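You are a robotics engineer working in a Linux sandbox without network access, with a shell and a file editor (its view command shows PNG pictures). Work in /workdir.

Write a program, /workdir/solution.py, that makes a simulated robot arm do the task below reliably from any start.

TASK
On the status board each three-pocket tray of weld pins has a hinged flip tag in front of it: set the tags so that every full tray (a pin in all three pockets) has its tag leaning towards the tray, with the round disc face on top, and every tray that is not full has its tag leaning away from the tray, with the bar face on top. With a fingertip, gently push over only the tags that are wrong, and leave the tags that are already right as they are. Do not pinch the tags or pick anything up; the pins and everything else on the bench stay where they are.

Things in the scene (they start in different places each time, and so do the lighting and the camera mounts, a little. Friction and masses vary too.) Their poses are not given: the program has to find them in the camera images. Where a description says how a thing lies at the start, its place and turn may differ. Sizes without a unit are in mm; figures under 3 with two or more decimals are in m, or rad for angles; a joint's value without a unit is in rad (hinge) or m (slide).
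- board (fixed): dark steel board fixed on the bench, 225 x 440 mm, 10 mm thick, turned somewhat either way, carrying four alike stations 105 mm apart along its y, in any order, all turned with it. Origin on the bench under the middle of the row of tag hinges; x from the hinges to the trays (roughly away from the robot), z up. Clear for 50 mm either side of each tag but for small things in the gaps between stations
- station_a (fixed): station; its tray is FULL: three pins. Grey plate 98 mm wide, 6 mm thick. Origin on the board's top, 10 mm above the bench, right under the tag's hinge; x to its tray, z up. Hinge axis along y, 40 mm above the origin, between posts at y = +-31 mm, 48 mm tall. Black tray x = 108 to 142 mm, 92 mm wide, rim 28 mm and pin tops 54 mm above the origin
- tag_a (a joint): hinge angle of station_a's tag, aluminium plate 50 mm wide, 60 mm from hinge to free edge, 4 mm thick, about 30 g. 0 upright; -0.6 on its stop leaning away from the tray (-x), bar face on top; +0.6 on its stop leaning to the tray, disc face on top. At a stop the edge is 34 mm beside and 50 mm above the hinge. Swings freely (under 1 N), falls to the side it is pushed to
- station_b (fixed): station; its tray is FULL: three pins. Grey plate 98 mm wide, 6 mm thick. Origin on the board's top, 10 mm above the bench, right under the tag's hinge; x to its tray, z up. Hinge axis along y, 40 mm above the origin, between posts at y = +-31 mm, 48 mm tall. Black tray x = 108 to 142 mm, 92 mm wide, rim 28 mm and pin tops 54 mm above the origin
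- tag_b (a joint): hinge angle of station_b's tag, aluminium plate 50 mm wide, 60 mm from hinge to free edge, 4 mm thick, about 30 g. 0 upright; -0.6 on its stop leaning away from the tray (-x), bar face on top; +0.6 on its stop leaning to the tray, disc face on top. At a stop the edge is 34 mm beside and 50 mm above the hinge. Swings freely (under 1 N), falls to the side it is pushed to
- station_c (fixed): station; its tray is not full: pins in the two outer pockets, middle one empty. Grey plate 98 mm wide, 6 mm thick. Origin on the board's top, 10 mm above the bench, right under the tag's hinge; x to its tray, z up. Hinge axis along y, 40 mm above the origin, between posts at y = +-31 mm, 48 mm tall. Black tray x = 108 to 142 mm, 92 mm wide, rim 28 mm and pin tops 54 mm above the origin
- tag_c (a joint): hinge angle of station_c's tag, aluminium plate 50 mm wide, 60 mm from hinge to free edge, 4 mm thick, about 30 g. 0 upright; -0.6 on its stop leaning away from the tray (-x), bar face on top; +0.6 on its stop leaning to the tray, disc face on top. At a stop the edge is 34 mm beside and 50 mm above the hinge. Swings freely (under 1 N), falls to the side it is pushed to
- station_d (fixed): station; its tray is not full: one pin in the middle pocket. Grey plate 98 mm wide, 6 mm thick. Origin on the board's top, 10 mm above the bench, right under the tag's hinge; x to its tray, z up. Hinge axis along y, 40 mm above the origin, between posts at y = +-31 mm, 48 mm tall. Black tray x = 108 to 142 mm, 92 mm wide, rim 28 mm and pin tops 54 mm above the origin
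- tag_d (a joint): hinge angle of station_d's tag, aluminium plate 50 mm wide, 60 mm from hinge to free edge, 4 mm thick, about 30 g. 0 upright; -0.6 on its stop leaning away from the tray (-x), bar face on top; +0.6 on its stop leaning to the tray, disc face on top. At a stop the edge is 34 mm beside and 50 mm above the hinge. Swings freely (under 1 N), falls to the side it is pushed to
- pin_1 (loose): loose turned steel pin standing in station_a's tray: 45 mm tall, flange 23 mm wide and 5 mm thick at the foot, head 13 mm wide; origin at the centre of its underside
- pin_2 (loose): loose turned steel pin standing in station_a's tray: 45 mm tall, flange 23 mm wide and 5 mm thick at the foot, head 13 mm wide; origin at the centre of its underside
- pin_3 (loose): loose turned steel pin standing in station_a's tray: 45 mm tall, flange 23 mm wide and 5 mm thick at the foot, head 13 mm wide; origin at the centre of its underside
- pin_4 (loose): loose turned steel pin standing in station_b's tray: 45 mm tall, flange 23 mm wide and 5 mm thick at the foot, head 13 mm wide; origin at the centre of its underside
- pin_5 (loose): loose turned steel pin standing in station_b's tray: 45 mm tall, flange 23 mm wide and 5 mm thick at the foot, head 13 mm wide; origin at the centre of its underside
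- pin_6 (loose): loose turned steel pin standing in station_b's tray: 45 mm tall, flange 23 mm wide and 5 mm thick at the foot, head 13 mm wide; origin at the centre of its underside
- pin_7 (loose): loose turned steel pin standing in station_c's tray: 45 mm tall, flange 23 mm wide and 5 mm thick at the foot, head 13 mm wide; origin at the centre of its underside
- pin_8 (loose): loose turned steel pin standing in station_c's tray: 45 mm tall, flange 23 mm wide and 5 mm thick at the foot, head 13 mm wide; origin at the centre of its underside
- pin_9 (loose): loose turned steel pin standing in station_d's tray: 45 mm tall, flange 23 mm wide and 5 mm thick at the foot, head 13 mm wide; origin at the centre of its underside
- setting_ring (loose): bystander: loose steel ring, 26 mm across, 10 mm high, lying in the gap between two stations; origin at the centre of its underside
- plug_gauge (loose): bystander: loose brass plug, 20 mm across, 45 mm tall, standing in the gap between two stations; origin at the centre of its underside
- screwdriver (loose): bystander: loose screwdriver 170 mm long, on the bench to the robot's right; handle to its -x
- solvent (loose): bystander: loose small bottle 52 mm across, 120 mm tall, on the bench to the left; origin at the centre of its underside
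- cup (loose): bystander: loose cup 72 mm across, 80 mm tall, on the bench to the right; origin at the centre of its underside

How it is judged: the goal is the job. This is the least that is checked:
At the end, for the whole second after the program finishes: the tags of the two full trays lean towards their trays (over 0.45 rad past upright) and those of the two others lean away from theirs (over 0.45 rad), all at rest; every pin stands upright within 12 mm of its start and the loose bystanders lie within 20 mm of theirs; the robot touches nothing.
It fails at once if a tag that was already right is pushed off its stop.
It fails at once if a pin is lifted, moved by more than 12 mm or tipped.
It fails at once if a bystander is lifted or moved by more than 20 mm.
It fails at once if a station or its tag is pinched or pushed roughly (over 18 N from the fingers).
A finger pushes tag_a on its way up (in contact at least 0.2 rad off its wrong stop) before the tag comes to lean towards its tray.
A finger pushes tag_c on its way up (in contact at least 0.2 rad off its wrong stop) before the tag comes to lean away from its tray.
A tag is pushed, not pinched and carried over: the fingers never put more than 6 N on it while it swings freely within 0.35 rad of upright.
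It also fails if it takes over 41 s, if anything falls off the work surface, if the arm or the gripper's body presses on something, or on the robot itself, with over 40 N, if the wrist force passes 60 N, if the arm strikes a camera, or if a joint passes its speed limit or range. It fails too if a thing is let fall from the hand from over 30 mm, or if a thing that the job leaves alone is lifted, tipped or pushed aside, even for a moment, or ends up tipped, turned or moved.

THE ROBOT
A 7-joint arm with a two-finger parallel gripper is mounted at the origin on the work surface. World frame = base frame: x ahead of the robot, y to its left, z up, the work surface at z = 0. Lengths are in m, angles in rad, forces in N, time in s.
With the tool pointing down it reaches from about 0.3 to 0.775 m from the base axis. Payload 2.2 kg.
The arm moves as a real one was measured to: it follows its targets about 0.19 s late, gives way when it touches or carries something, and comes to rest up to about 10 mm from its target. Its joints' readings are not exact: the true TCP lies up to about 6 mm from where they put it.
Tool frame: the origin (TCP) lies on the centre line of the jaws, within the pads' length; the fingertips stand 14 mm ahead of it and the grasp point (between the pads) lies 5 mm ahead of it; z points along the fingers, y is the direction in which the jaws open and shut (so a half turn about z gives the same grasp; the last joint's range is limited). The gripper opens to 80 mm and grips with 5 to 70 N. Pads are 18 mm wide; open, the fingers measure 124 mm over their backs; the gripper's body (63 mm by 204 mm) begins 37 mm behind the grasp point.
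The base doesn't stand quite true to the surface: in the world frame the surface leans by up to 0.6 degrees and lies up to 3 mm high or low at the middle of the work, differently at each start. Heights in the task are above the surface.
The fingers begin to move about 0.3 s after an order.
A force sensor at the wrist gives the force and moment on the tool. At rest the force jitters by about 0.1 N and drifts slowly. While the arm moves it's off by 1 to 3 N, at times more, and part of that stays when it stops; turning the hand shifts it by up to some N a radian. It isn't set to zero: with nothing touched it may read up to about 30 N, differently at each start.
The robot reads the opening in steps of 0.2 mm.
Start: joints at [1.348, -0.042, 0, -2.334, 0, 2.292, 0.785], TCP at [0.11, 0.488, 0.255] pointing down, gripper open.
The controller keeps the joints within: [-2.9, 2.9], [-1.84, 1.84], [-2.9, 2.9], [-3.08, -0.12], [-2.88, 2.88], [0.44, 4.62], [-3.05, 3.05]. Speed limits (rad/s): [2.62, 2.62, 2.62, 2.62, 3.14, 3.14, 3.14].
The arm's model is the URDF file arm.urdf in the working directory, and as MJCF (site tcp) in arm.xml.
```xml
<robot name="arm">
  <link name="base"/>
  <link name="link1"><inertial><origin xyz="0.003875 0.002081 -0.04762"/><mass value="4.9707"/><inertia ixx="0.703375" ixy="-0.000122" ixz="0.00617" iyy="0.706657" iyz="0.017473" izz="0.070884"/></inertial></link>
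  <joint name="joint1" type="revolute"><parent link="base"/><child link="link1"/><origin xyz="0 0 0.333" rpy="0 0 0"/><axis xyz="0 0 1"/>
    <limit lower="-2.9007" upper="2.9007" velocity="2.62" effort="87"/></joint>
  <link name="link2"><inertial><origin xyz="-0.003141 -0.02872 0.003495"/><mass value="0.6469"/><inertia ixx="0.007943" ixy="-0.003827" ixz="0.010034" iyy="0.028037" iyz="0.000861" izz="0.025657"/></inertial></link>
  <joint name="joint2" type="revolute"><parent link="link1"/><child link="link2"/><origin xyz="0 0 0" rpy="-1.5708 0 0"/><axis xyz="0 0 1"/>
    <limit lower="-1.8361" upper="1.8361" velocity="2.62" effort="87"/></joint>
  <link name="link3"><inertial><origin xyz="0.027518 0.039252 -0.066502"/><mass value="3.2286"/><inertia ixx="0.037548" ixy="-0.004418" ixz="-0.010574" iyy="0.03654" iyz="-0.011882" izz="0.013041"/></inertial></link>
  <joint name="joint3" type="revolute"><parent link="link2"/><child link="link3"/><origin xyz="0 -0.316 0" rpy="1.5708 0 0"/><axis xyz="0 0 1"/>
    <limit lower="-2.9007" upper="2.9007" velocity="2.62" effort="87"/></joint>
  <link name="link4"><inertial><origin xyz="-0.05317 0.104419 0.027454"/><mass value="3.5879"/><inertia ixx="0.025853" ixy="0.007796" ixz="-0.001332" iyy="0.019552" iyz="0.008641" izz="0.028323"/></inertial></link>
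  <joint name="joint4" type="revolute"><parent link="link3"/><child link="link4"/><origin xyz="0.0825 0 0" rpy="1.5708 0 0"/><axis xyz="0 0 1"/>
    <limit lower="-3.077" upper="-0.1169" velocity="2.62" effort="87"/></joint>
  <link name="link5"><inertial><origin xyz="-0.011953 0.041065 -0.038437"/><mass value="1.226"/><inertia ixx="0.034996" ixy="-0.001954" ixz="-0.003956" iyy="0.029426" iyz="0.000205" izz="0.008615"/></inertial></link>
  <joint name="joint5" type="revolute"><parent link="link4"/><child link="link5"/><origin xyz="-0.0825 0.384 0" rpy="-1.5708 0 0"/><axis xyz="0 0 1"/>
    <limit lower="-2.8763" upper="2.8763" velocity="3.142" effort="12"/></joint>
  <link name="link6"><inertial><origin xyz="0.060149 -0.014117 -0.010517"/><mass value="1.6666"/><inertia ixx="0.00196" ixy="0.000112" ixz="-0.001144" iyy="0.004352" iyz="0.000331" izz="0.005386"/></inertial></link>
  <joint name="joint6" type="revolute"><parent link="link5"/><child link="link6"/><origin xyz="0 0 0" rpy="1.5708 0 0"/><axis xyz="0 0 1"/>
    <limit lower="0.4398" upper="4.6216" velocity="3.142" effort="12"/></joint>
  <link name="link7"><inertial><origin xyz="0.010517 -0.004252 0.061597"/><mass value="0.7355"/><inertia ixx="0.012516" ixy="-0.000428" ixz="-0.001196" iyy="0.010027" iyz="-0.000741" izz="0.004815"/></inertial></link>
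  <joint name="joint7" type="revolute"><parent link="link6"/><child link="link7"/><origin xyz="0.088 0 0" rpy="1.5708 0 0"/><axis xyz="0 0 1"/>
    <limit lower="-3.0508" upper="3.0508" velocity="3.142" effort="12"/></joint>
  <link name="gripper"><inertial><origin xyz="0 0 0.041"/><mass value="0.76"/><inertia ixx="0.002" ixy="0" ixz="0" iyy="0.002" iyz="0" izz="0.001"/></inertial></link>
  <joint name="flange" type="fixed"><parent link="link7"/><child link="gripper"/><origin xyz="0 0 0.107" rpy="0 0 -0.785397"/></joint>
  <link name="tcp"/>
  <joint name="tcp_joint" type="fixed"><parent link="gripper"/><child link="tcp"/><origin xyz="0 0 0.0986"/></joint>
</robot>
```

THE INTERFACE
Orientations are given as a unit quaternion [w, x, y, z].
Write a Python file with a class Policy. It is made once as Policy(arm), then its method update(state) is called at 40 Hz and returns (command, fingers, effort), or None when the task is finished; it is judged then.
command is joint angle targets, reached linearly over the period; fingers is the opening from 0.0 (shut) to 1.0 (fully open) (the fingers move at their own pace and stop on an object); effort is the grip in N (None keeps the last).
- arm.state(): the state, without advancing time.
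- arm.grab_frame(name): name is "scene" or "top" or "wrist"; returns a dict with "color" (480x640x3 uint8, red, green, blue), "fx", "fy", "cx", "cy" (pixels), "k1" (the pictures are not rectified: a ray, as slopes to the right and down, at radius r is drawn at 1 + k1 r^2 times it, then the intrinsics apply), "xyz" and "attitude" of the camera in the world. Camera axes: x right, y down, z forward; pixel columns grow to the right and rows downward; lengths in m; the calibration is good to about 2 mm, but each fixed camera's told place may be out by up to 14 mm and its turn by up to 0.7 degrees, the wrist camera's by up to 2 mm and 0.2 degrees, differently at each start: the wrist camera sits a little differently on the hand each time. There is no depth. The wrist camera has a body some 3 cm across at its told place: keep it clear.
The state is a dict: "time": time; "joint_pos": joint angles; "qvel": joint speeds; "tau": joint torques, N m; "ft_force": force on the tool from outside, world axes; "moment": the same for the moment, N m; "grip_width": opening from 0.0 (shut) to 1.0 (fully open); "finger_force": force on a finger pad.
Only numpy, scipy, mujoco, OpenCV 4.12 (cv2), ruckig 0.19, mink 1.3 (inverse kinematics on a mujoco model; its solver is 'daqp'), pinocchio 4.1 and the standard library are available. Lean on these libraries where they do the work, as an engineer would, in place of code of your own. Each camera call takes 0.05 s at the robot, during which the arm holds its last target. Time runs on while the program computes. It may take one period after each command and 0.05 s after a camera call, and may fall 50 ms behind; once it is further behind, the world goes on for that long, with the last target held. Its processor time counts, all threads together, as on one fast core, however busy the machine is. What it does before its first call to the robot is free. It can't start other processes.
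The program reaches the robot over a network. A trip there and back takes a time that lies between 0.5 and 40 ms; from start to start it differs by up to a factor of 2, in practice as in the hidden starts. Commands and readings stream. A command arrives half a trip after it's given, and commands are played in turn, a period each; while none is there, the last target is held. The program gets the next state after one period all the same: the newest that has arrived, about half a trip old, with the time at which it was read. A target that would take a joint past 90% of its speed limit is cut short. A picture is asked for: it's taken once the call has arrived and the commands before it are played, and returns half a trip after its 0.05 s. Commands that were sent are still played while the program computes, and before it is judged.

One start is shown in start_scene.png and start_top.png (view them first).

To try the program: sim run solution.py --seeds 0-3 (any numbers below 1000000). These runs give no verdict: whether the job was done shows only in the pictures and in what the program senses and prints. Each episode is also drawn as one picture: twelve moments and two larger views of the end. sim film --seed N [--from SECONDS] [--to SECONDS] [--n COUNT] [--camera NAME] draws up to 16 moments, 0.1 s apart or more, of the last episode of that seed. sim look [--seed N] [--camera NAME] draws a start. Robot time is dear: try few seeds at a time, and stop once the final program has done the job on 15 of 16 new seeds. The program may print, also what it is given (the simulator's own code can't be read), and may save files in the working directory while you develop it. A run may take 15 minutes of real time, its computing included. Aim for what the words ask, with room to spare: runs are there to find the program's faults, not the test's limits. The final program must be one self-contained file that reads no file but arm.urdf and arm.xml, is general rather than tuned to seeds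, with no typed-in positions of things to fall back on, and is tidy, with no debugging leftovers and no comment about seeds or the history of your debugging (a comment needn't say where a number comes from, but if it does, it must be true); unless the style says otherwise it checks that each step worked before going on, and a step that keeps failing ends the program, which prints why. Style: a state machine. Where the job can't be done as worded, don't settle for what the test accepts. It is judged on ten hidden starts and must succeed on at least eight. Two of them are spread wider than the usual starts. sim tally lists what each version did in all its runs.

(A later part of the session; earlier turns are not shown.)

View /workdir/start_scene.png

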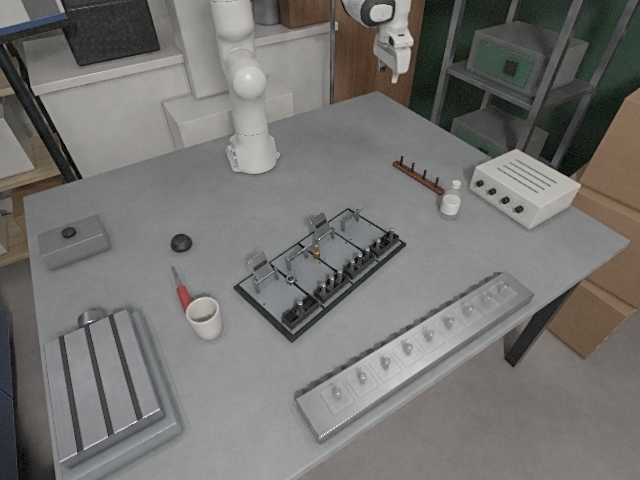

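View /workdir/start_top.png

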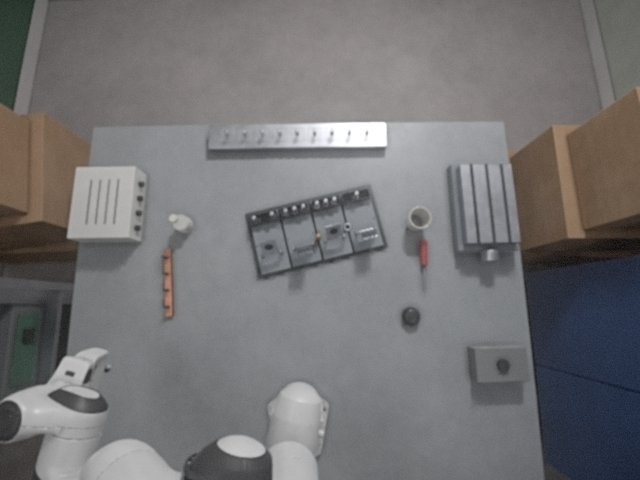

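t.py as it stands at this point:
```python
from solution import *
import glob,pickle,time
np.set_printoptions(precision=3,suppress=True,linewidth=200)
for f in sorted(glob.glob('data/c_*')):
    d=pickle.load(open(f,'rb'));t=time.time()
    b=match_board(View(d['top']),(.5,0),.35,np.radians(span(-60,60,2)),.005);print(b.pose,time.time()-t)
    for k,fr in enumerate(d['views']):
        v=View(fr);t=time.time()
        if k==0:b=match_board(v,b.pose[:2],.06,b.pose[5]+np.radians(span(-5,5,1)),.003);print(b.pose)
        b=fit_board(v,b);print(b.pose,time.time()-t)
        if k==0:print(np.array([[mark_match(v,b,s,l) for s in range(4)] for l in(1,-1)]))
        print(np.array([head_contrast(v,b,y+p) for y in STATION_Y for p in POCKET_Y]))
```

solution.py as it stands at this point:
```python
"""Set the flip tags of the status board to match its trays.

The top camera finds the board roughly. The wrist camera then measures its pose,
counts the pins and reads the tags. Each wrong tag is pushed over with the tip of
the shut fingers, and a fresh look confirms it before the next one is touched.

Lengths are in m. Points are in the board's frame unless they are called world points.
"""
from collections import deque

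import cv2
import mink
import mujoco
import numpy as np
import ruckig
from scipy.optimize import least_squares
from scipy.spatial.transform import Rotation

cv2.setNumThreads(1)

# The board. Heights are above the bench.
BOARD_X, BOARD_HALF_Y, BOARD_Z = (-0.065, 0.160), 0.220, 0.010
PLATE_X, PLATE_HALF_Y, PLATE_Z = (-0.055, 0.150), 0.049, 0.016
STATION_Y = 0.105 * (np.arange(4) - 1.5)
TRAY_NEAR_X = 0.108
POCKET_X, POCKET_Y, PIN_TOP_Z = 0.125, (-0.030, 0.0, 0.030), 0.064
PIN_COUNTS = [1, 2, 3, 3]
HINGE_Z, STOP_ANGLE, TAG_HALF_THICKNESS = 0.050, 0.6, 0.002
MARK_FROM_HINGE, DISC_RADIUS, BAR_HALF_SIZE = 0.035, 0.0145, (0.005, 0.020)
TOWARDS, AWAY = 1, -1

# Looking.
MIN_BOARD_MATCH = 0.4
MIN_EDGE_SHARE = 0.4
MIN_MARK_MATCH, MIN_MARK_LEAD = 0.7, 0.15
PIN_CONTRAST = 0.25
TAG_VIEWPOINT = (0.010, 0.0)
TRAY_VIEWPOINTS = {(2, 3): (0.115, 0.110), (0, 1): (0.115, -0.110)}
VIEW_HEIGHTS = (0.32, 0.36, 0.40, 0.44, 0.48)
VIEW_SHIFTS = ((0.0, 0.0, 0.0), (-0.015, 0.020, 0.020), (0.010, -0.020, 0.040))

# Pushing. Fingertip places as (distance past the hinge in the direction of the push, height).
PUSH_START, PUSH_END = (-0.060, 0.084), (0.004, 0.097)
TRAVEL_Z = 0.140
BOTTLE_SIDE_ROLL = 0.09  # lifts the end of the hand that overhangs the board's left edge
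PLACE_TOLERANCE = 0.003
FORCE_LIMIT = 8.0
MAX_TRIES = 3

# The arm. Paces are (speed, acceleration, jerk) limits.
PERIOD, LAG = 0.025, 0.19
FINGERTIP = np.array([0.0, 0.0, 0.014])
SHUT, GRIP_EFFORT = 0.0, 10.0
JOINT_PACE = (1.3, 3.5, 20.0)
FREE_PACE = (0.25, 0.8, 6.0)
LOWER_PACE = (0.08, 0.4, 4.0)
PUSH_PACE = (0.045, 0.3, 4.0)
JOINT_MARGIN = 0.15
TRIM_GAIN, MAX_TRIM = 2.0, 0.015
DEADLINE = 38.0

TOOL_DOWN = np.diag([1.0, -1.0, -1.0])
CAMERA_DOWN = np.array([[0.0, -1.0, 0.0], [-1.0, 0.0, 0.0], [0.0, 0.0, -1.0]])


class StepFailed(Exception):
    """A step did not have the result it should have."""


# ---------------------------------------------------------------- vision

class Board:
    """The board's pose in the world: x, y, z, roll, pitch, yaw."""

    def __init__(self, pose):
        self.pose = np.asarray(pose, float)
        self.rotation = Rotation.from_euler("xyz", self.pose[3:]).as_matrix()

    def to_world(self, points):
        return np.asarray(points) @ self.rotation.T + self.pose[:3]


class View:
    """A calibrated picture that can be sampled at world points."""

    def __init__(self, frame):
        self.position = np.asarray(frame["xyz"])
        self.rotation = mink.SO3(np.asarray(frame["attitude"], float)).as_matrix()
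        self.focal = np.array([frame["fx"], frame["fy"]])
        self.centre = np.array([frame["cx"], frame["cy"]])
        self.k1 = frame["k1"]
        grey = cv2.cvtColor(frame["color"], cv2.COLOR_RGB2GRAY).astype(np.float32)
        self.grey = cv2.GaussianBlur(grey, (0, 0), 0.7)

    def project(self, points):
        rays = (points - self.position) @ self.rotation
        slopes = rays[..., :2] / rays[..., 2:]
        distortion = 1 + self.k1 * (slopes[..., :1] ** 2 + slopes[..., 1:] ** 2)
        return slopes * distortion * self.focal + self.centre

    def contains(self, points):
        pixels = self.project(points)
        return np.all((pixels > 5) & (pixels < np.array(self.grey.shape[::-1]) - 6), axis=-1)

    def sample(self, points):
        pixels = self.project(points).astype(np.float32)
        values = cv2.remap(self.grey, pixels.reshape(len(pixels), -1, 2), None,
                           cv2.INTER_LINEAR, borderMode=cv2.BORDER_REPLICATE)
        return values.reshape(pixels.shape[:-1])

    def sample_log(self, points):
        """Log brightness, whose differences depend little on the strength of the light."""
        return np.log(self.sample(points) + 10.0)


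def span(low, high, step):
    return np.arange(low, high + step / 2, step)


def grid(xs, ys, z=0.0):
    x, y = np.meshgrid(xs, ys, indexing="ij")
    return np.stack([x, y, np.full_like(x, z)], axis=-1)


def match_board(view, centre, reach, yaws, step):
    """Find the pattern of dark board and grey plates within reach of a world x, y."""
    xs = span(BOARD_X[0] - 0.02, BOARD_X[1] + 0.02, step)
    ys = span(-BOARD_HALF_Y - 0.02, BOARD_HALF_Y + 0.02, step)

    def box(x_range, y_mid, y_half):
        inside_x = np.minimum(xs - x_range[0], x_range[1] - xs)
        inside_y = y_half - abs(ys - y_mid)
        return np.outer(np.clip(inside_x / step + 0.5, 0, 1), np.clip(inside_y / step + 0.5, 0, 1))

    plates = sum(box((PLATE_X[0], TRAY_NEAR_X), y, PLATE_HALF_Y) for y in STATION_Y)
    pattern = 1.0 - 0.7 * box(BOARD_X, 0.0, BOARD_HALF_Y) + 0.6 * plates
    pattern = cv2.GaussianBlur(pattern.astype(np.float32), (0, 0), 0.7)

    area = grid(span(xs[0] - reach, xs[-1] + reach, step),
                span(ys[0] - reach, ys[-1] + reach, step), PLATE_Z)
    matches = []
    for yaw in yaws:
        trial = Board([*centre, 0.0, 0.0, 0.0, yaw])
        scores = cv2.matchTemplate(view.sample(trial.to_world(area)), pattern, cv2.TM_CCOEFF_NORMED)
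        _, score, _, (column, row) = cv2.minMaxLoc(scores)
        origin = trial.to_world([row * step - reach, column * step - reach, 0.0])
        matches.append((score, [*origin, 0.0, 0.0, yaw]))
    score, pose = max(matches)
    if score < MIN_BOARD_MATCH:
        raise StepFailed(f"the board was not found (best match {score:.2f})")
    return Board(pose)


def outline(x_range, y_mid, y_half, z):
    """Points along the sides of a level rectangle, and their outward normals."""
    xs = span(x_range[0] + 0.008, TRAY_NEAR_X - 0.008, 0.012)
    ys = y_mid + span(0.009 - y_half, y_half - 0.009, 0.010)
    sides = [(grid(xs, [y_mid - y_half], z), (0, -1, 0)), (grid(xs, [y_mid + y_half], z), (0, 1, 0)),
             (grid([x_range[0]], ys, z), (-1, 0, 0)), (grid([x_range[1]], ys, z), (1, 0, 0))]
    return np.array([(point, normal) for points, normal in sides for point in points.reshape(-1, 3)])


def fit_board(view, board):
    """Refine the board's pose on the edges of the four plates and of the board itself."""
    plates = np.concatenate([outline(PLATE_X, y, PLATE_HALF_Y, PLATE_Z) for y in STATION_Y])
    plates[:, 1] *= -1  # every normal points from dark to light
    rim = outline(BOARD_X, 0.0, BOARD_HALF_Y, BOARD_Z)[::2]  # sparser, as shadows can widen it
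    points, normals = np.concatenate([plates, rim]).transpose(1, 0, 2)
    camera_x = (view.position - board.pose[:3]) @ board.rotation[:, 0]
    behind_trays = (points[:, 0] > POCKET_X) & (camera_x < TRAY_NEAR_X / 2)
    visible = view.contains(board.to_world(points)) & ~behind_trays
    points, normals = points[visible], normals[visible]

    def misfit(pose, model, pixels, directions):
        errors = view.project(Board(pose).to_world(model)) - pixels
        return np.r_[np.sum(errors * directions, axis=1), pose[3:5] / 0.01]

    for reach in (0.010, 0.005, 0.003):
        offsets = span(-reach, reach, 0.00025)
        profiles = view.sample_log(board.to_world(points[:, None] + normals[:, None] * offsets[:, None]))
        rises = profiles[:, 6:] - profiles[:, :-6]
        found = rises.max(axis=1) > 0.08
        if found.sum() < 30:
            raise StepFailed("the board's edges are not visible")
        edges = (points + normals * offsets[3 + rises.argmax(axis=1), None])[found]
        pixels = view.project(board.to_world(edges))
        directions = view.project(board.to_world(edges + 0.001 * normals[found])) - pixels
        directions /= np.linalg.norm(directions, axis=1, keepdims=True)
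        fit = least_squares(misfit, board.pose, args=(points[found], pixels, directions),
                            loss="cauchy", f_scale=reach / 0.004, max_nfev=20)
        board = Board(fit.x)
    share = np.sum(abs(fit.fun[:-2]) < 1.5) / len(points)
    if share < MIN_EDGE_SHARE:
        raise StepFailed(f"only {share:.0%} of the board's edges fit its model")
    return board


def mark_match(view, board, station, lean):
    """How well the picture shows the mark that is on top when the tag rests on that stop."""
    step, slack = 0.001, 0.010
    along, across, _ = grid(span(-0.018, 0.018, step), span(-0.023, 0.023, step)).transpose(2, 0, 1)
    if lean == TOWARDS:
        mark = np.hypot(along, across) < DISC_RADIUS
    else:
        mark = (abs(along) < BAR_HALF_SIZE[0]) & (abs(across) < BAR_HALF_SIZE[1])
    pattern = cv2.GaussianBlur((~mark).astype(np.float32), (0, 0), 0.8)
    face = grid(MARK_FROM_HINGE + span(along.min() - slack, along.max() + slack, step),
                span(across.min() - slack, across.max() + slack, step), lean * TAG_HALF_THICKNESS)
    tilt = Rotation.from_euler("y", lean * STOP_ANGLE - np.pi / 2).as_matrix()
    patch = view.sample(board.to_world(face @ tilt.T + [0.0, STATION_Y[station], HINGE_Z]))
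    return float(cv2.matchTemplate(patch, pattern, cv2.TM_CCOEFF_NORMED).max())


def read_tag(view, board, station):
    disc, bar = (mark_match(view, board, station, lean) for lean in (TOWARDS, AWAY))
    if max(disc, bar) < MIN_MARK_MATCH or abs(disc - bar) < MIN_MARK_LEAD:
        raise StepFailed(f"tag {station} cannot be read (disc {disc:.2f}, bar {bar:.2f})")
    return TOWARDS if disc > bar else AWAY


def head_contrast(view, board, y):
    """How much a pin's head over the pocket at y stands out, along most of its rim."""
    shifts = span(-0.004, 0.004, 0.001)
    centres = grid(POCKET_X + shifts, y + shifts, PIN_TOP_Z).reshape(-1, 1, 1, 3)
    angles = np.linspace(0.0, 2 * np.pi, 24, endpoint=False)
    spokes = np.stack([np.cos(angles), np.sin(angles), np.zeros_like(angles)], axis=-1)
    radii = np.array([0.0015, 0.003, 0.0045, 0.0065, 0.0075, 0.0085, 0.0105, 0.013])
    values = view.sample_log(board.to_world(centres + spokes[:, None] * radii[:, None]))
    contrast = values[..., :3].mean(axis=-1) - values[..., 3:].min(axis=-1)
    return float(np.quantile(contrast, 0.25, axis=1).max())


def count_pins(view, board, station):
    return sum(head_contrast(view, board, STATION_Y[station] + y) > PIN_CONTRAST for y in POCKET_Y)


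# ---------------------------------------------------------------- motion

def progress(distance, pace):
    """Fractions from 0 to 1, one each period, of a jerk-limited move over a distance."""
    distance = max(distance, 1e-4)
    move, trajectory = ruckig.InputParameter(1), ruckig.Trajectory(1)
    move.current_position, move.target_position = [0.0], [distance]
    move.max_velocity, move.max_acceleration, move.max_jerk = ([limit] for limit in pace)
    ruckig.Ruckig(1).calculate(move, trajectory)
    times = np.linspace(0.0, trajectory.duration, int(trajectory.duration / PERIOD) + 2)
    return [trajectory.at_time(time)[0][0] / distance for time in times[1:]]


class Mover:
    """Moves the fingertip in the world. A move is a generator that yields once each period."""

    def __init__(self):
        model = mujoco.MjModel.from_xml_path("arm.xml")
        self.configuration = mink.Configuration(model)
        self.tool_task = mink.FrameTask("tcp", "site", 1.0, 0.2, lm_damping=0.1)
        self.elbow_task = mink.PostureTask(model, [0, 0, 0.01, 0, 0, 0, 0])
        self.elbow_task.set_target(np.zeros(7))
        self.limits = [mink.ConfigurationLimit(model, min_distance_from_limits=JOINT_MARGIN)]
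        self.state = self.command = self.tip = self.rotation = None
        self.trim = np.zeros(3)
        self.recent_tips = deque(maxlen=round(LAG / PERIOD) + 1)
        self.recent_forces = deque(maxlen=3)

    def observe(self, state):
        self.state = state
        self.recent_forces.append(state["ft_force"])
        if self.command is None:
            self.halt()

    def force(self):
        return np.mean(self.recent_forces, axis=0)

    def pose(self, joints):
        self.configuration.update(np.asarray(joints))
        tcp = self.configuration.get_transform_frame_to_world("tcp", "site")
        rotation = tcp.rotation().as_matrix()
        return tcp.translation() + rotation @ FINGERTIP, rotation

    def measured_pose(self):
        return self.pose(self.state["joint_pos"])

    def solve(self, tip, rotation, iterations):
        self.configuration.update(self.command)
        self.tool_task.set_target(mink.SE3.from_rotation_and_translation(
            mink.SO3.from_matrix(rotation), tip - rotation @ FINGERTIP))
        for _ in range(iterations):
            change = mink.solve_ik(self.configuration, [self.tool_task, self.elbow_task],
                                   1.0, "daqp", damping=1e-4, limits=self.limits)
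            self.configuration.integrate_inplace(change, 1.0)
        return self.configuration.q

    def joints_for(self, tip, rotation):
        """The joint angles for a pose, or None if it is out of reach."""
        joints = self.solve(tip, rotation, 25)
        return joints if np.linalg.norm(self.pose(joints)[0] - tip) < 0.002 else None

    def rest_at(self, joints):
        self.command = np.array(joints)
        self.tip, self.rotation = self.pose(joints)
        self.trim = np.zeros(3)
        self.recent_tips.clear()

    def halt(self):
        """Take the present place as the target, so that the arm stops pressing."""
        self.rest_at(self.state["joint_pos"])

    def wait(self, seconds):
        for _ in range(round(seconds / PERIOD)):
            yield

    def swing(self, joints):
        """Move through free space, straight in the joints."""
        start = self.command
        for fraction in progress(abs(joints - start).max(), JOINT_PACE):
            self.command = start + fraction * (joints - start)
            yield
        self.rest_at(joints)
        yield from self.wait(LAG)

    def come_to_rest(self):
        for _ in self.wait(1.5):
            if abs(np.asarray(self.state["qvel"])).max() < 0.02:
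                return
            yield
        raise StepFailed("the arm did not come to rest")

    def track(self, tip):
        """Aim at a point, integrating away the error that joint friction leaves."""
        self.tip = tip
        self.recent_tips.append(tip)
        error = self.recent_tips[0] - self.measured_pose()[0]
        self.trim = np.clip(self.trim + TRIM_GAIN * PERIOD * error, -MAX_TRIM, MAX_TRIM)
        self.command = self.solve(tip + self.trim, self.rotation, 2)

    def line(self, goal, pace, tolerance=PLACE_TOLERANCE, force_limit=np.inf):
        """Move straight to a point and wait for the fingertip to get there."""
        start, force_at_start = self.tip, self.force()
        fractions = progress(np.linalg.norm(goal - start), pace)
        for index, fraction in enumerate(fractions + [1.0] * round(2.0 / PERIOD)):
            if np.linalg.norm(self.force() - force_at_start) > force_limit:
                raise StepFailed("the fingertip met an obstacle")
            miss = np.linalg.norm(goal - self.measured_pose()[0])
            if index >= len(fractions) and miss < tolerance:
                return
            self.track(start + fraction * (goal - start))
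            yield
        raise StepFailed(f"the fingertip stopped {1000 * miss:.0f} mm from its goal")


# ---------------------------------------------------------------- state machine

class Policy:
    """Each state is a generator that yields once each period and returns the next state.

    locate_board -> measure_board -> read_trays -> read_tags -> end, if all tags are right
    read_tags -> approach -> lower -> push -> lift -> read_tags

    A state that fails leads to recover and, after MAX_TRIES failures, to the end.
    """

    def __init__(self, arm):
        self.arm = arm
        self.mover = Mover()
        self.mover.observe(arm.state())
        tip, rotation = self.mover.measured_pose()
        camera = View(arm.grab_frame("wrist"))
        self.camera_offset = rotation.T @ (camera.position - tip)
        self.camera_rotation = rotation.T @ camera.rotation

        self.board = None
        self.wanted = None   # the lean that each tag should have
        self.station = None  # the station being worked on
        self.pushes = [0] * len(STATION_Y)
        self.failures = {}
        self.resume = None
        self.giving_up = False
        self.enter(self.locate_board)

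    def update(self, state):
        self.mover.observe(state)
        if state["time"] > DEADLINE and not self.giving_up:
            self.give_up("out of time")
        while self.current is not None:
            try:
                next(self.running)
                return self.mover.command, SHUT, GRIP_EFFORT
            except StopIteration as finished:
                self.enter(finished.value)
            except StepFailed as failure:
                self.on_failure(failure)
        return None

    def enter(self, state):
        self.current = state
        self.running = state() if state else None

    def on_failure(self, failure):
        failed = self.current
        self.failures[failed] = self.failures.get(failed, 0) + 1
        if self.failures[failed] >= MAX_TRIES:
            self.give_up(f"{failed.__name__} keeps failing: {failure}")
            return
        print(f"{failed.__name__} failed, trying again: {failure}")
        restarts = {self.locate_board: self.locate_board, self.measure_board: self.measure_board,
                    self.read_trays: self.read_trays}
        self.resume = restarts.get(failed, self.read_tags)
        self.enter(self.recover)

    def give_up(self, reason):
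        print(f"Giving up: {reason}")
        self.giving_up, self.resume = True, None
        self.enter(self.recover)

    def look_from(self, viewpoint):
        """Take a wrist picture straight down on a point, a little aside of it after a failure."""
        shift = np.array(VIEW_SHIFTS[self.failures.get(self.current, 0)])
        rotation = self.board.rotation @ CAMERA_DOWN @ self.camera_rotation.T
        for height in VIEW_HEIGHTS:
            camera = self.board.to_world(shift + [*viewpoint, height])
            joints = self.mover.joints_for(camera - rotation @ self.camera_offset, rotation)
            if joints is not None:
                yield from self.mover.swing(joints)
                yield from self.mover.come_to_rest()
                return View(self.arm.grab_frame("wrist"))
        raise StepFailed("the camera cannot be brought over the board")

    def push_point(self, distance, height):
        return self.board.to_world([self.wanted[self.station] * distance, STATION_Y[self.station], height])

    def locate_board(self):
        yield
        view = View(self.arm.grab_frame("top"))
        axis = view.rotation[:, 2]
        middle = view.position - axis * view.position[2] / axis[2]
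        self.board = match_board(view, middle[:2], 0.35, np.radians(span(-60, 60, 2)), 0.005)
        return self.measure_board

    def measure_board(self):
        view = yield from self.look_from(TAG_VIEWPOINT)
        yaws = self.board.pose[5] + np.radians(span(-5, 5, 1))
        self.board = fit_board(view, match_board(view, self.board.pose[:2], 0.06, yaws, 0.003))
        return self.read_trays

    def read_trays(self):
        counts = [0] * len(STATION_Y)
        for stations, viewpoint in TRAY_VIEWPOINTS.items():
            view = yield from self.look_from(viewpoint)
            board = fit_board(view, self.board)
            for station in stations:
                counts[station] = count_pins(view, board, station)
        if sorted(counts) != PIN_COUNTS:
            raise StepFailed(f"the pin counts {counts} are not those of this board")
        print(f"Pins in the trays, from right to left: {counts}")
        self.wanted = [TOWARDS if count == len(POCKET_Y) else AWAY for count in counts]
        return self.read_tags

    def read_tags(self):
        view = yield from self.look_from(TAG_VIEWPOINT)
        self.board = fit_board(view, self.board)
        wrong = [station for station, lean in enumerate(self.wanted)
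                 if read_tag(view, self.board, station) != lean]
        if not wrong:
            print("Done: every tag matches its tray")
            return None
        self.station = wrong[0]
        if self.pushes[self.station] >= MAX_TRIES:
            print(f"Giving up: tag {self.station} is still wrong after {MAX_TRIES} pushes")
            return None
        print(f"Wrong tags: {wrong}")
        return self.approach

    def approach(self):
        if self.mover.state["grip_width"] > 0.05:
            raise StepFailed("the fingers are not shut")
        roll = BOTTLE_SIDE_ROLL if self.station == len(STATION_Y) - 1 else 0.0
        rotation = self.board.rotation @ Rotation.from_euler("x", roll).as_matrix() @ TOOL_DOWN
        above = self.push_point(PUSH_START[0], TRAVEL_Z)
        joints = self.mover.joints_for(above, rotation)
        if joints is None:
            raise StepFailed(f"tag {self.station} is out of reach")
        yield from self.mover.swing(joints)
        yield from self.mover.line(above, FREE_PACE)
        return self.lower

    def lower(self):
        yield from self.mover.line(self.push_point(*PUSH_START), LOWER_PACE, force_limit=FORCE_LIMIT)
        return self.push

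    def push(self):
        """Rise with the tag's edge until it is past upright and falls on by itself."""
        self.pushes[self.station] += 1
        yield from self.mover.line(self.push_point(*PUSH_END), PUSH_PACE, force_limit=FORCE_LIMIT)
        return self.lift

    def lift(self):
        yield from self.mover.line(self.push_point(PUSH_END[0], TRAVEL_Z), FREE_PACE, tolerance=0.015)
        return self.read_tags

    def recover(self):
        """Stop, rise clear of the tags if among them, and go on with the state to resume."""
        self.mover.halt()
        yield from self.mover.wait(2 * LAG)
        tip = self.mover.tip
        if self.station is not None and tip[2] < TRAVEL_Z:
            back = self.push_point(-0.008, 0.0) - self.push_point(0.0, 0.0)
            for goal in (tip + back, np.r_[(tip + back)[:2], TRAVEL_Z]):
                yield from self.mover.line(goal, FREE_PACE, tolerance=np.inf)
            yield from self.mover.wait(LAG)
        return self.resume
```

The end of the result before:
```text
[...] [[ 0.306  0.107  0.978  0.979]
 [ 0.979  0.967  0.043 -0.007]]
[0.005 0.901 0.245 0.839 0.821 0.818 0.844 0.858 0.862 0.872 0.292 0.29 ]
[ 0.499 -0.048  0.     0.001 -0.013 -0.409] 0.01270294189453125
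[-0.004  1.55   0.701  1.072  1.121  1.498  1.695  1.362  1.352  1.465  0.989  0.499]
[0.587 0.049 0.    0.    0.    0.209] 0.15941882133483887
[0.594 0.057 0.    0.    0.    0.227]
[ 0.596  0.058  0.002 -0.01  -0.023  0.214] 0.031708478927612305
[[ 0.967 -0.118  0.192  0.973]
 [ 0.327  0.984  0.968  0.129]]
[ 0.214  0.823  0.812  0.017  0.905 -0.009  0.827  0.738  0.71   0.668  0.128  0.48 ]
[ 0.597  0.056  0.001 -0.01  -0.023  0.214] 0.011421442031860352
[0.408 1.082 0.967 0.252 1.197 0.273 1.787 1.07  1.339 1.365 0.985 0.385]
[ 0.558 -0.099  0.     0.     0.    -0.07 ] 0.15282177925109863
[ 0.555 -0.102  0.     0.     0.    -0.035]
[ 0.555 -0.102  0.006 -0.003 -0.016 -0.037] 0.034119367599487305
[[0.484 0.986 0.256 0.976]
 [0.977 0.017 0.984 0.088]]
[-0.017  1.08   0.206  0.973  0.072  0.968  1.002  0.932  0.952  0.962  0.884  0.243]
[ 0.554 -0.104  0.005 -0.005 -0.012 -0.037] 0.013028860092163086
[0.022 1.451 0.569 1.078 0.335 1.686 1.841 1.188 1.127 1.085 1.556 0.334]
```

```bash
cd /workdir; cat > t2.py <<'E'
from solution import *
import glob,pickle,time
np.set_printoptions(precision=2,suppress=True,linewidth=200)
truth=['111101111010','010111111101','111010111101','010101111111']
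S=[];T=[];ims=[]
def feats(v,b,y):
    st=.0005;a=span(-.014,.014,st);p=v.sample_log(b.to_world(grid(POCKET_X+a,y+a,PIN_TOP_Z)))
    gx,gy=np.gradient(p,.5);m=np.hypot(gx,gy)
    k=span(-.010,.010,st);X,Y,_=grid(k,k).transpose(2,0,1);r=np.hypot(X,Y)+1e-9;o=[]
    cc=lambda a,b:cv2.matchTemplate(a.astype('f'),b.astype('f'),cv2.TM_CCORR)
    for lo,hi in((.0045,.0065),(.005,.007),(.0055,.0075)):
        w=((r>lo)&(r<hi))*1.;w/=w.sum()
        o.append((-cc(gx/(m+.01),w*X/r)-cc(gy/(m+.01),w*Y/r)).max())
        d=m*m+.01**2
        o.append((cc((gx*gx-gy*gy)/d,w*(X*X-Y*Y)/r**2)+cc(2*gx*gy/d,w*2*X*Y/r**2)).max())
    return o,np.exp(p)-10
for f,tr in zip(sorted(glob.glob('data/c_*')),truth):
    d=pickle.load(open(f,'rb'));o,yaw=d['board']
    for k,fr in enumerate(d['views']):
        v=View(fr)
        if k==0:b=match_board(v,o[:2],.06,yaw+np.radians(span(-5,5,1)),.003)
        b=fit_board(v,b)
        r=[feats(v,b,y+p) for y in STATION_Y for p in POCKET_Y];S+=[x[0] for x in r];T+=[c=='1' for c in tr];ims.append(np.hstack([x[1] for x in r]))
S=np.array(S);T=np.array(T)
print(np.sort(S[T],0)[:5],np.sort(S[~T],0)[::-1][:5],sep='\n')
cv2.imwrite('m.png',cv2.resize(np.vstack(ims),None,fx=2,fy=2))
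E
python t2.py
```

View /workdir/m.png

```text
[[0.72 0.59 0.46 0.64 0.35 0.55]
 [0.73 0.71 0.46 0.68 0.37 0.58]
 [0.73 0.72 0.54 0.68 0.37 0.63]
 [0.75 0.73 0.56 0.7  0.38 0.65]
 [0.77 0.73 0.57 0.74 0.39 0.67]]
[[0.64 0.39 0.71 0.42 0.71 0.43]
 [0.58 0.37 0.61 0.4  0.58 0.4 ]
 [0.57 0.36 0.57 0.4  0.55 0.39]
 [0.57 0.36 0.54 0.38 0.54 0.38]
 [0.55 0.36 0.53 0.36 0.5  0.36]]
[ WARN:0@0.790] global loadsave.cpp:1063 imwrite_ Unsupported depth image for selected encoder is fallbacked to CV_8U.
```

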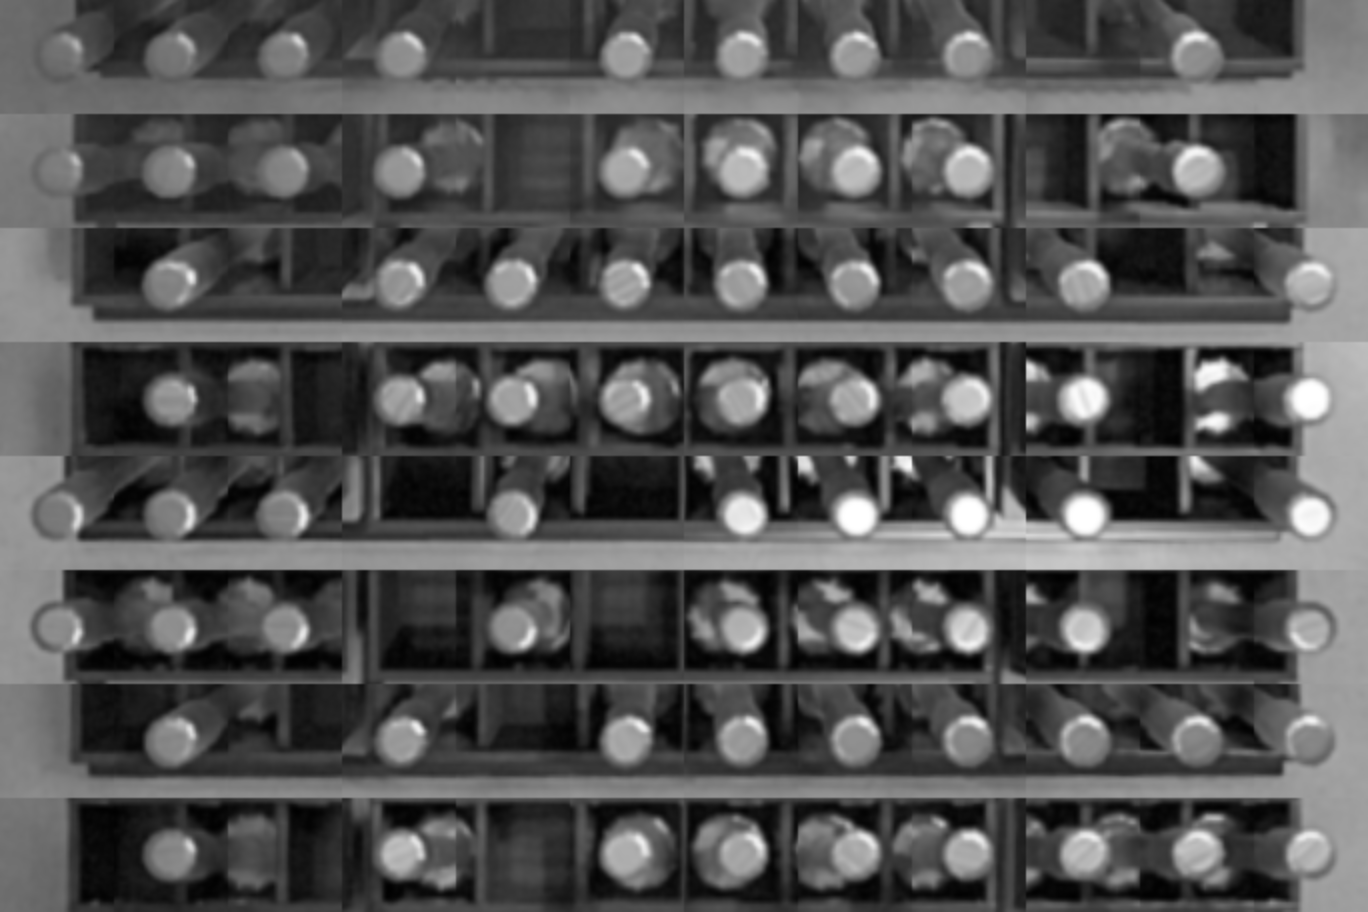

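```bash
cd /workdir; python - <<'E'
s=open('solution.py').read()
a=s.index('def head_contrast');b=s.index('# ---------------------------------------------------------------- motion')
s=s[:a]+'''def head_roundness(view, board, y):
    """How well edges follow the rim of a pin's head over the pocket at y: 1 for a full circle."""
    step, slack = 0.0005, 0.004
    inner, outer = PIN_RIM_RADII
    ring = grid(span(-outer, outer, step), span(-outer, outer, step)) @ [1, 1j, 0]
    on_rim = (abs(ring) > inner) & (abs(ring) < outer)
    area = span(-outer - slack, outer + slack, step)
    patch = view.sample_log(board.to_world(grid(POCKET_X + area, y + area, PIN_TOP_Z)))
    gradient = np.dstack(np.gradient(patch)) @ [1, 1j]
    # Angles are doubled so that a head may be lighter or darker than what lies behind it.
    expected = on_rim * np.exp(2j * np.angle(ring)) / on_rim.sum()
    seen = gradient ** 2 / (abs(gradient) ** 2 + 0.005 ** 2)
    return float(correlate(seen, expected, mode="valid").real.max())


def count_pins(view, board, station):
    return sum(head_roundness(view, board, STATION_Y[station] + y) > MIN_ROUNDNESS for y in POCKET_Y)


'''+s[b:]
s=s.replace('PIN_CONTRAST = 0.25','MIN_ROUNDNESS = 0.55').replace('PIN_COUNTS = [','PIN_RIM_RADII = (0.005, 0.007)\nPIN_COUNTS = [').replace('from scipy.spatial','from scipy.signal import correlate\nfrom scipy.spatial')
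open('solution.py','w').write(s)
E
sed -i s/head_contrast/head_roundness/ t.py; python t.py | awk 'NF>=12'
cat > t3.py <<'E'
from solution import *
np.set_printoptions(precision=2,suppress=True,linewidth=200)
Rm=Rotation.from_matrix([[-0.001,-0.9307,-0.3658],[1,-0.0009,-0.0004],[0.0001,-0.3658,0.9307]]).as_matrix();pm=np.array([.0802,.0088,-.0921])
m=Mover()
for x in(.36,.42,.62,.67):
  for y,yaw in((0,0),(0,.55),(.15,-.55),(-.15,-.55)):
    m.command=np.array([1.348,-0.042,0,-2.334,0,2.292,0.785]);b=Board([x,y,0,0,0,yaw]);o=[]
    for vp in[TAG_VIEWPOINT,*TRAY_VIEWPOINTS.values(),TAG_VIEWPOINT]:
        R=b.rotation@CAMERA_DOWN@Rm.T
        for h in VIEW_HEIGHTS:
            q=m.joints_for(b.to_world([*vp,h])-R@pm,R)
            if q is not None:break
        m.command=q;o.append('%.2f %.2f %.2f'%(h,q[3],Rotation.from_matrix(m.pose(q)[1].T@R).magnitude()))
    for s in(0,3):
      for d in(-1,1):
        R=b.rotation@TOOL_DOWN;q=m.joints_for(b.to_world([d*.06,STATION_Y[s],.084]),R)
        o.append('None' if q is None else '%.2f %.2f'%(q[3],Rotation.from_matrix(m.pose(q)[1].T@R).magnitude()))
    print(x,y,yaw,' | '.join(o),m.command)
E
python t3.py
```

```text
[0.639 0.835 0.862 0.876 0.255 0.869 0.879 0.861 0.874 0.196 0.829 0.254]
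[0.705 0.908 0.948 0.944 0.118 0.886 0.881 0.949 0.931 0.406 0.939 0.17 ]
[0.221 0.857 0.21  0.897 0.917 0.913 0.895 0.88  0.907 0.896 0.244 0.743]
[0.322 0.894 0.175 0.9   0.872 0.809 0.836 0.883 0.916 0.951 0.38  0.774]
[0.768 0.828 0.796 0.349 0.845 0.238 0.834 0.739 0.663 0.754 0.375 0.818]
[0.788 0.892 0.884 0.245 0.908 0.403 0.875 0.935 0.958 0.951 0.324 0.797]
[0.171 0.904 0.252 0.919 0.334 0.913 0.929 0.907 0.906 0.892 0.867 0.695]
[0.222 0.923 0.208 0.892 0.427 0.902 0.809 0.819 0.939 0.902 0.869 0.746]
0.36 0 0 0.40 -2.93 0.01 | 0.32 -2.77 0.00 | 0.32 -2.79 0.00 | 0.40 -2.93 0.01 | -2.79 0.00 | -2.44 0.00 | -2.78 0.00 | -2.44 0.00 [-0.99 -1.54  0.97 -2.93  1.25  1.74 -0.04]
0.36 0 0.55 0.40 -2.93 0.01 | 0.32 -2.93 0.01 | 0.32 -2.62 0.00 | 0.40 -2.93 0.01 | -2.65 0.00 | -2.38 0.00 | None | -2.69 0.00 [-0.68 -0.98  0.57 -2.93  0.89  2.11 -0.5 ]
0.36 0.15 -0.55 0.32 -2.84 0.00 | 0.32 -2.39 0.00 | 0.32 -2.93 0.00 | 0.32 -2.84 0.00 | None | None | -2.39 0.00 | -2.20 0.00 [ 0.55 -0.38 -0.   -2.84 -0.62  2.55  2.39]
0.36 -0.15 -0.55 0.36 -2.93 0.01 | 0.32 -2.62 0.00 | 0.32 -2.76 0.00 | 0.36 -2.93 0.01 | -2.91 0.00 | -2.55 0.00 | -2.62 0.00 | -2.29 0.00 [-1.11 -0.96  0.97 -2.93  1.05  2.39  0.3 ]
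0.42 0 0 0.32 -2.93 0.01 | 0.32 -2.59 0.00 | 0.32 -2.61 0.00 | 0.32 -2.93 0.01 | -2.75 0.00 | -2.38 0.00 | -2.75 0.00 | -2.38 0.00 [-0.43 -0.45  0.63 -2.93  0.74  2.85  0.29]
0.42 0 0.55 0.32 -2.91 0.00 | 0.32 -2.80 0.00 | 0.32 -2.43 0.00 | 0.32 -2.91 0.00 | -2.46 0.00 | -2.17 0.00 | None | -2.65 0.00 [-0.02 -0.39  0.   -2.91  0.58  2.78 -0.3 ]
0.42 0.15 -0.55 0.32 -2.69 0.00 | 0.32 -2.21 0.00 | 0.32 -2.77 0.00 | 0.32 -2.69 0.00 | -2.93 0.01 | -2.76 0.00 | -2.22 0.00 | -2.00 0.00 [ 0.47 -0.21  0.   -2.69 -0.63  2.59  2.33]
0.42 -0.15 -0.55 0.32 -2.87 0.00 | 0.32 -2.43 0.00 | 0.32 -2.60 0.00 | 0.32 -2.87 0.00 | -2.78 0.00 | -2.39 0.00 | -2.56 0.00 | -2.20 0.00 [-0.34 -0.31  0.   -2.87 -0.36  2.92  1.33]
0.62 0 0 0.32 -2.34 0.00 | 0.32 -1.90 0.00 | 0.32 -1.91 0.00 | 0.32 -2.34 0.00 | -2.10 0.00 | -1.59 0.00 | -2.10 0.00 | -1.59 0.00 [ 0.01  0.15 -0.   -2.34 -0.02  2.87  0.82]
0.62 0 0.55 0.32 -2.27 0.00 | 0.32 -2.14 0.00 | 0.32 -1.67 0.00 | 0.32 -2.27 0.00 | -1.72 0.00 | -1.19 0.00 | -2.41 0.00 | -1.98 0.00 [-0.02  0.16  0.   -2.27  0.5   2.71 -0.21]
0.62 0.15 -0.55 0.32 -2.10 0.00 | 0.32 -1.41 0.00 | 0.32 -2.12 0.00 | 0.32 -2.10 0.00 | -2.44 0.00 | -2.07 0.00 | -1.44 0.00 | -0.83 0.00 [ 0.32  0.27  0.   -2.1  -0.52  2.55  2.07]
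0.62 -0.15 -0.55 0.32 -2.23 0.00 | 0.32 -1.65 0.00 | 0.32 -1.97 0.00 | 0.32 -2.23 0.00 | -2.23 0.00 | -1.74 0.00 | -1.81 0.00 | -1.23 0.00 [-0.21  0.21 -0.   -2.23 -0.35  2.78  1.43]
0.67 0 0 0.32 -2.16 0.00 | 0.32 -1.67 0.00 | 0.32 -1.69 0.00 | 0.32 -2.16 0.00 | -1.91 0.00 | -1.29 0.00 | -1.91 0.00 | -1.29 0.00 [ 0.01  0.27 -0.   -2.16 -0.02  2.81  0.81]
0.67 0 0.55 0.32 -2.10 0.00 | 0.32 -1.95 0.00 | 0.32 -1.40 0.00 | 0.32 -2.10 0.00 | -1.46 0.00 | -0.46 0.01 | -2.23 0.00 | -1.77 0.00 [-0.03  0.29  0.   -2.1   0.45  2.66 -0.16]
0.67 0.15 -0.55 0.32 -1.92 0.00 | 0.32 -1.07 0.00 | 0.32 -1.93 0.00 | 0.32 -1.92 0.00 | -2.26 0.00 | -1.87 0.00 | -1.12 0.00 | None [ 0.3   0.39  0.   -1.92 -0.48  2.5   2.  ]
0.67 -0.15 -0.55 0.32 -2.05 0.00 | 0.32 -1.37 0.00 | 0.32 -1.76 0.00 | 0.32 -2.05 0.00 | -2.06 0.00 | -1.51 0.00 | -1.57 0.00 | -0.61 0.00 [-0.19  0.33 -0.   -2.05 -0.32  2.72  1.42]
```

```bash
cd /workdir; python - <<'E'
s=open('solution.py').read()
s=s.replace("[0, 0, 0.01, 0, 0, 0, 0]","[0, 0, 1.0, 0, 0, 0, 0]")
s=s.replace("""        return joints if np.linalg.norm(self.pose(joints)[0] - tip) < 0.002 else None
""","""        reached_tip, reached_rotation = self.pose(joints)
        turn = Rotation.from_matrix(reached_rotation.T @ rotation).magnitude()
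        return joints if np.linalg.norm(reached_tip - tip) < 0.001 and turn < 0.02 else None
""")
a=s.index("        rotation = self.board.rotation @ Rotation.from_euler(\"x\", roll)");b=s.index("    def lower(self)")
s=s[:a]+'''        above = self.push_point(PUSH_START[0], TRAVEL_Z)
        path = (above, self.push_point(*PUSH_START), self.push_point(*PUSH_END))
        for pitch in PUSH_PITCHES:
            rotation = self.board.rotation @ Rotation.from_euler("xy", [roll, pitch]).as_matrix() @ TOOL_DOWN
            solutions = [self.mover.joints_for(point, rotation) for point in path]
            if all(joints is not None for joints in solutions):
                yield from self.mover.swing(solutions[0])
                yield from self.mover.line(above, FREE_PACE)
                return self.lower
        raise StepFailed(f"tag {self.station} is out of reach")

'''+s[b:]
s=s.replace("PLACE_TOLERANCE = ","PUSH_PITCHES = (0.0, -0.2, 0.2)  # the hand leans only where it cannot reach upright\nPLACE_TOLERANCE = ",1)
open('solution.py','w').write(s)
E
python t3.py | cut -c1-170| head -8; cat solution.py tail.py > dev.py; sim run dev.py --seeds 1-2
```

```text
0.36 0 0 0.48 -2.88 0.00 | 0.32 -2.77 0.00 | 0.32 -2.79 0.00 | 0.48 -2.88 0.00 | -2.91 0.00 | -2.57 0.00 | -2.91 0.00 | -2.57 0.00 [ 0.03 -1.01 -0.   -2.88 -0.01  2.24  0
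0.36 0 0.55 0.44 -2.92 0.00 | 0.40 -2.89 0.00 | 0.32 -2.62 0.00 | 0.44 -2.92 0.00 | -2.65 0.00 | -2.38 0.00 | None | -2.82 0.00 [-0.13 -0.93 -0.   -2.92  0.3   2.26 -0.06
0.36 0.15 -0.55 0.32 -2.84 0.00 | 0.32 -2.39 0.00 | 0.36 -2.93 0.00 | 0.32 -2.84 0.00 | None | None | -2.39 0.00 | -2.20 0.00 [ 0.55 -0.38  0.   -2.84 -0.62  2.55  2.39]
0.36 -0.15 -0.55 0.44 -2.89 0.00 | 0.32 -2.62 0.00 | 0.32 -2.76 0.00 | 0.44 -2.89 0.00 | -2.91 0.00 | -2.55 0.00 | -2.75 0.00 | -2.41 0.00 [-0.33 -0.83 -0.   -2.89 -0.12 
0.42 0 0 0.40 -2.90 0.00 | 0.32 -2.59 0.00 | 0.32 -2.61 0.00 | 0.40 -2.90 0.00 | -2.75 0.00 | -2.38 0.00 | -2.75 0.00 | -2.38 0.00 [ 0.02 -0.64 -0.   -2.9  -0.02  2.63  0
0.42 0 0.55 0.32 -2.91 0.00 | 0.32 -2.80 0.00 | 0.32 -2.43 0.00 | 0.32 -2.91 0.00 | -2.46 0.00 | -2.17 0.00 | None | -2.65 0.00 [-0.02 -0.39 -0.   -2.91  0.58  2.78 -0.3 
0.42 0.15 -0.55 0.32 -2.69 0.00 | 0.32 -2.21 0.00 | 0.32 -2.77 0.00 | 0.32 -2.69 0.00 | None | -2.76 0.00 | -2.22 0.00 | -2.00 0.00 [ 0.47 -0.21 -0.   -2.69 -0.63  2.59  
0.42 -0.15 -0.55 0.32 -2.87 0.00 | 0.32 -2.43 0.00 | 0.32 -2.60 0.00 | 0.32 -2.87 0.00 | -2.78 0.00 | -2.39 0.00 | -2.56 0.00 | -2.20 0.00 [-0.34 -0.31 -0.   -2.87 -0.36 
seed 1: ran (31.1 s, 0.09 s of it while the program computed)
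  peaks (forces smoothed over 0.04 s; joint_speed as a share of its limit): {'wrist_N': 2.92, 'joint_speed': 0.52}
  printed:
    read_trays failed, trying again: the pin counts [3, 2, 3, 2] are not those of this board
    Pins in the trays, from right to left: [3, 2, 3, 1]
    Wrong tags: [0, 1]
    lower failed, trying again: the fingertip stopped 4 mm from its goal
    Wrong tags: [0, 1]
    lower failed, trying again: the fingertip stopped 4 mm from its goal
    Wrong tags: [0, 1]
    Giving up: lower keeps failing: the fingertip stopped 4 mm from its goal
    data/r_3136724.pkl
seed 2: ran (20.27 s, 0.12 s of it while the program computed)
  peaks (forces smoothed over 0.04 s; joint_speed as a share of its limit): {'wrist_N': 2.8, 'joint_speed': 0.51}
  printed:
    Pins in the trays, from right to left: [1, 3, 3, 2]
    Wrong tags: [1, 3]
    Wrong tags: [3]
    Done: every tag matches its tray
    data/r_3200393.pkl
seed 1 drawn, picture: /workdir/pics/film_8_1.png
seed 2 drawn, picture: /workdir/pics/film_8_2.png
2 run
```

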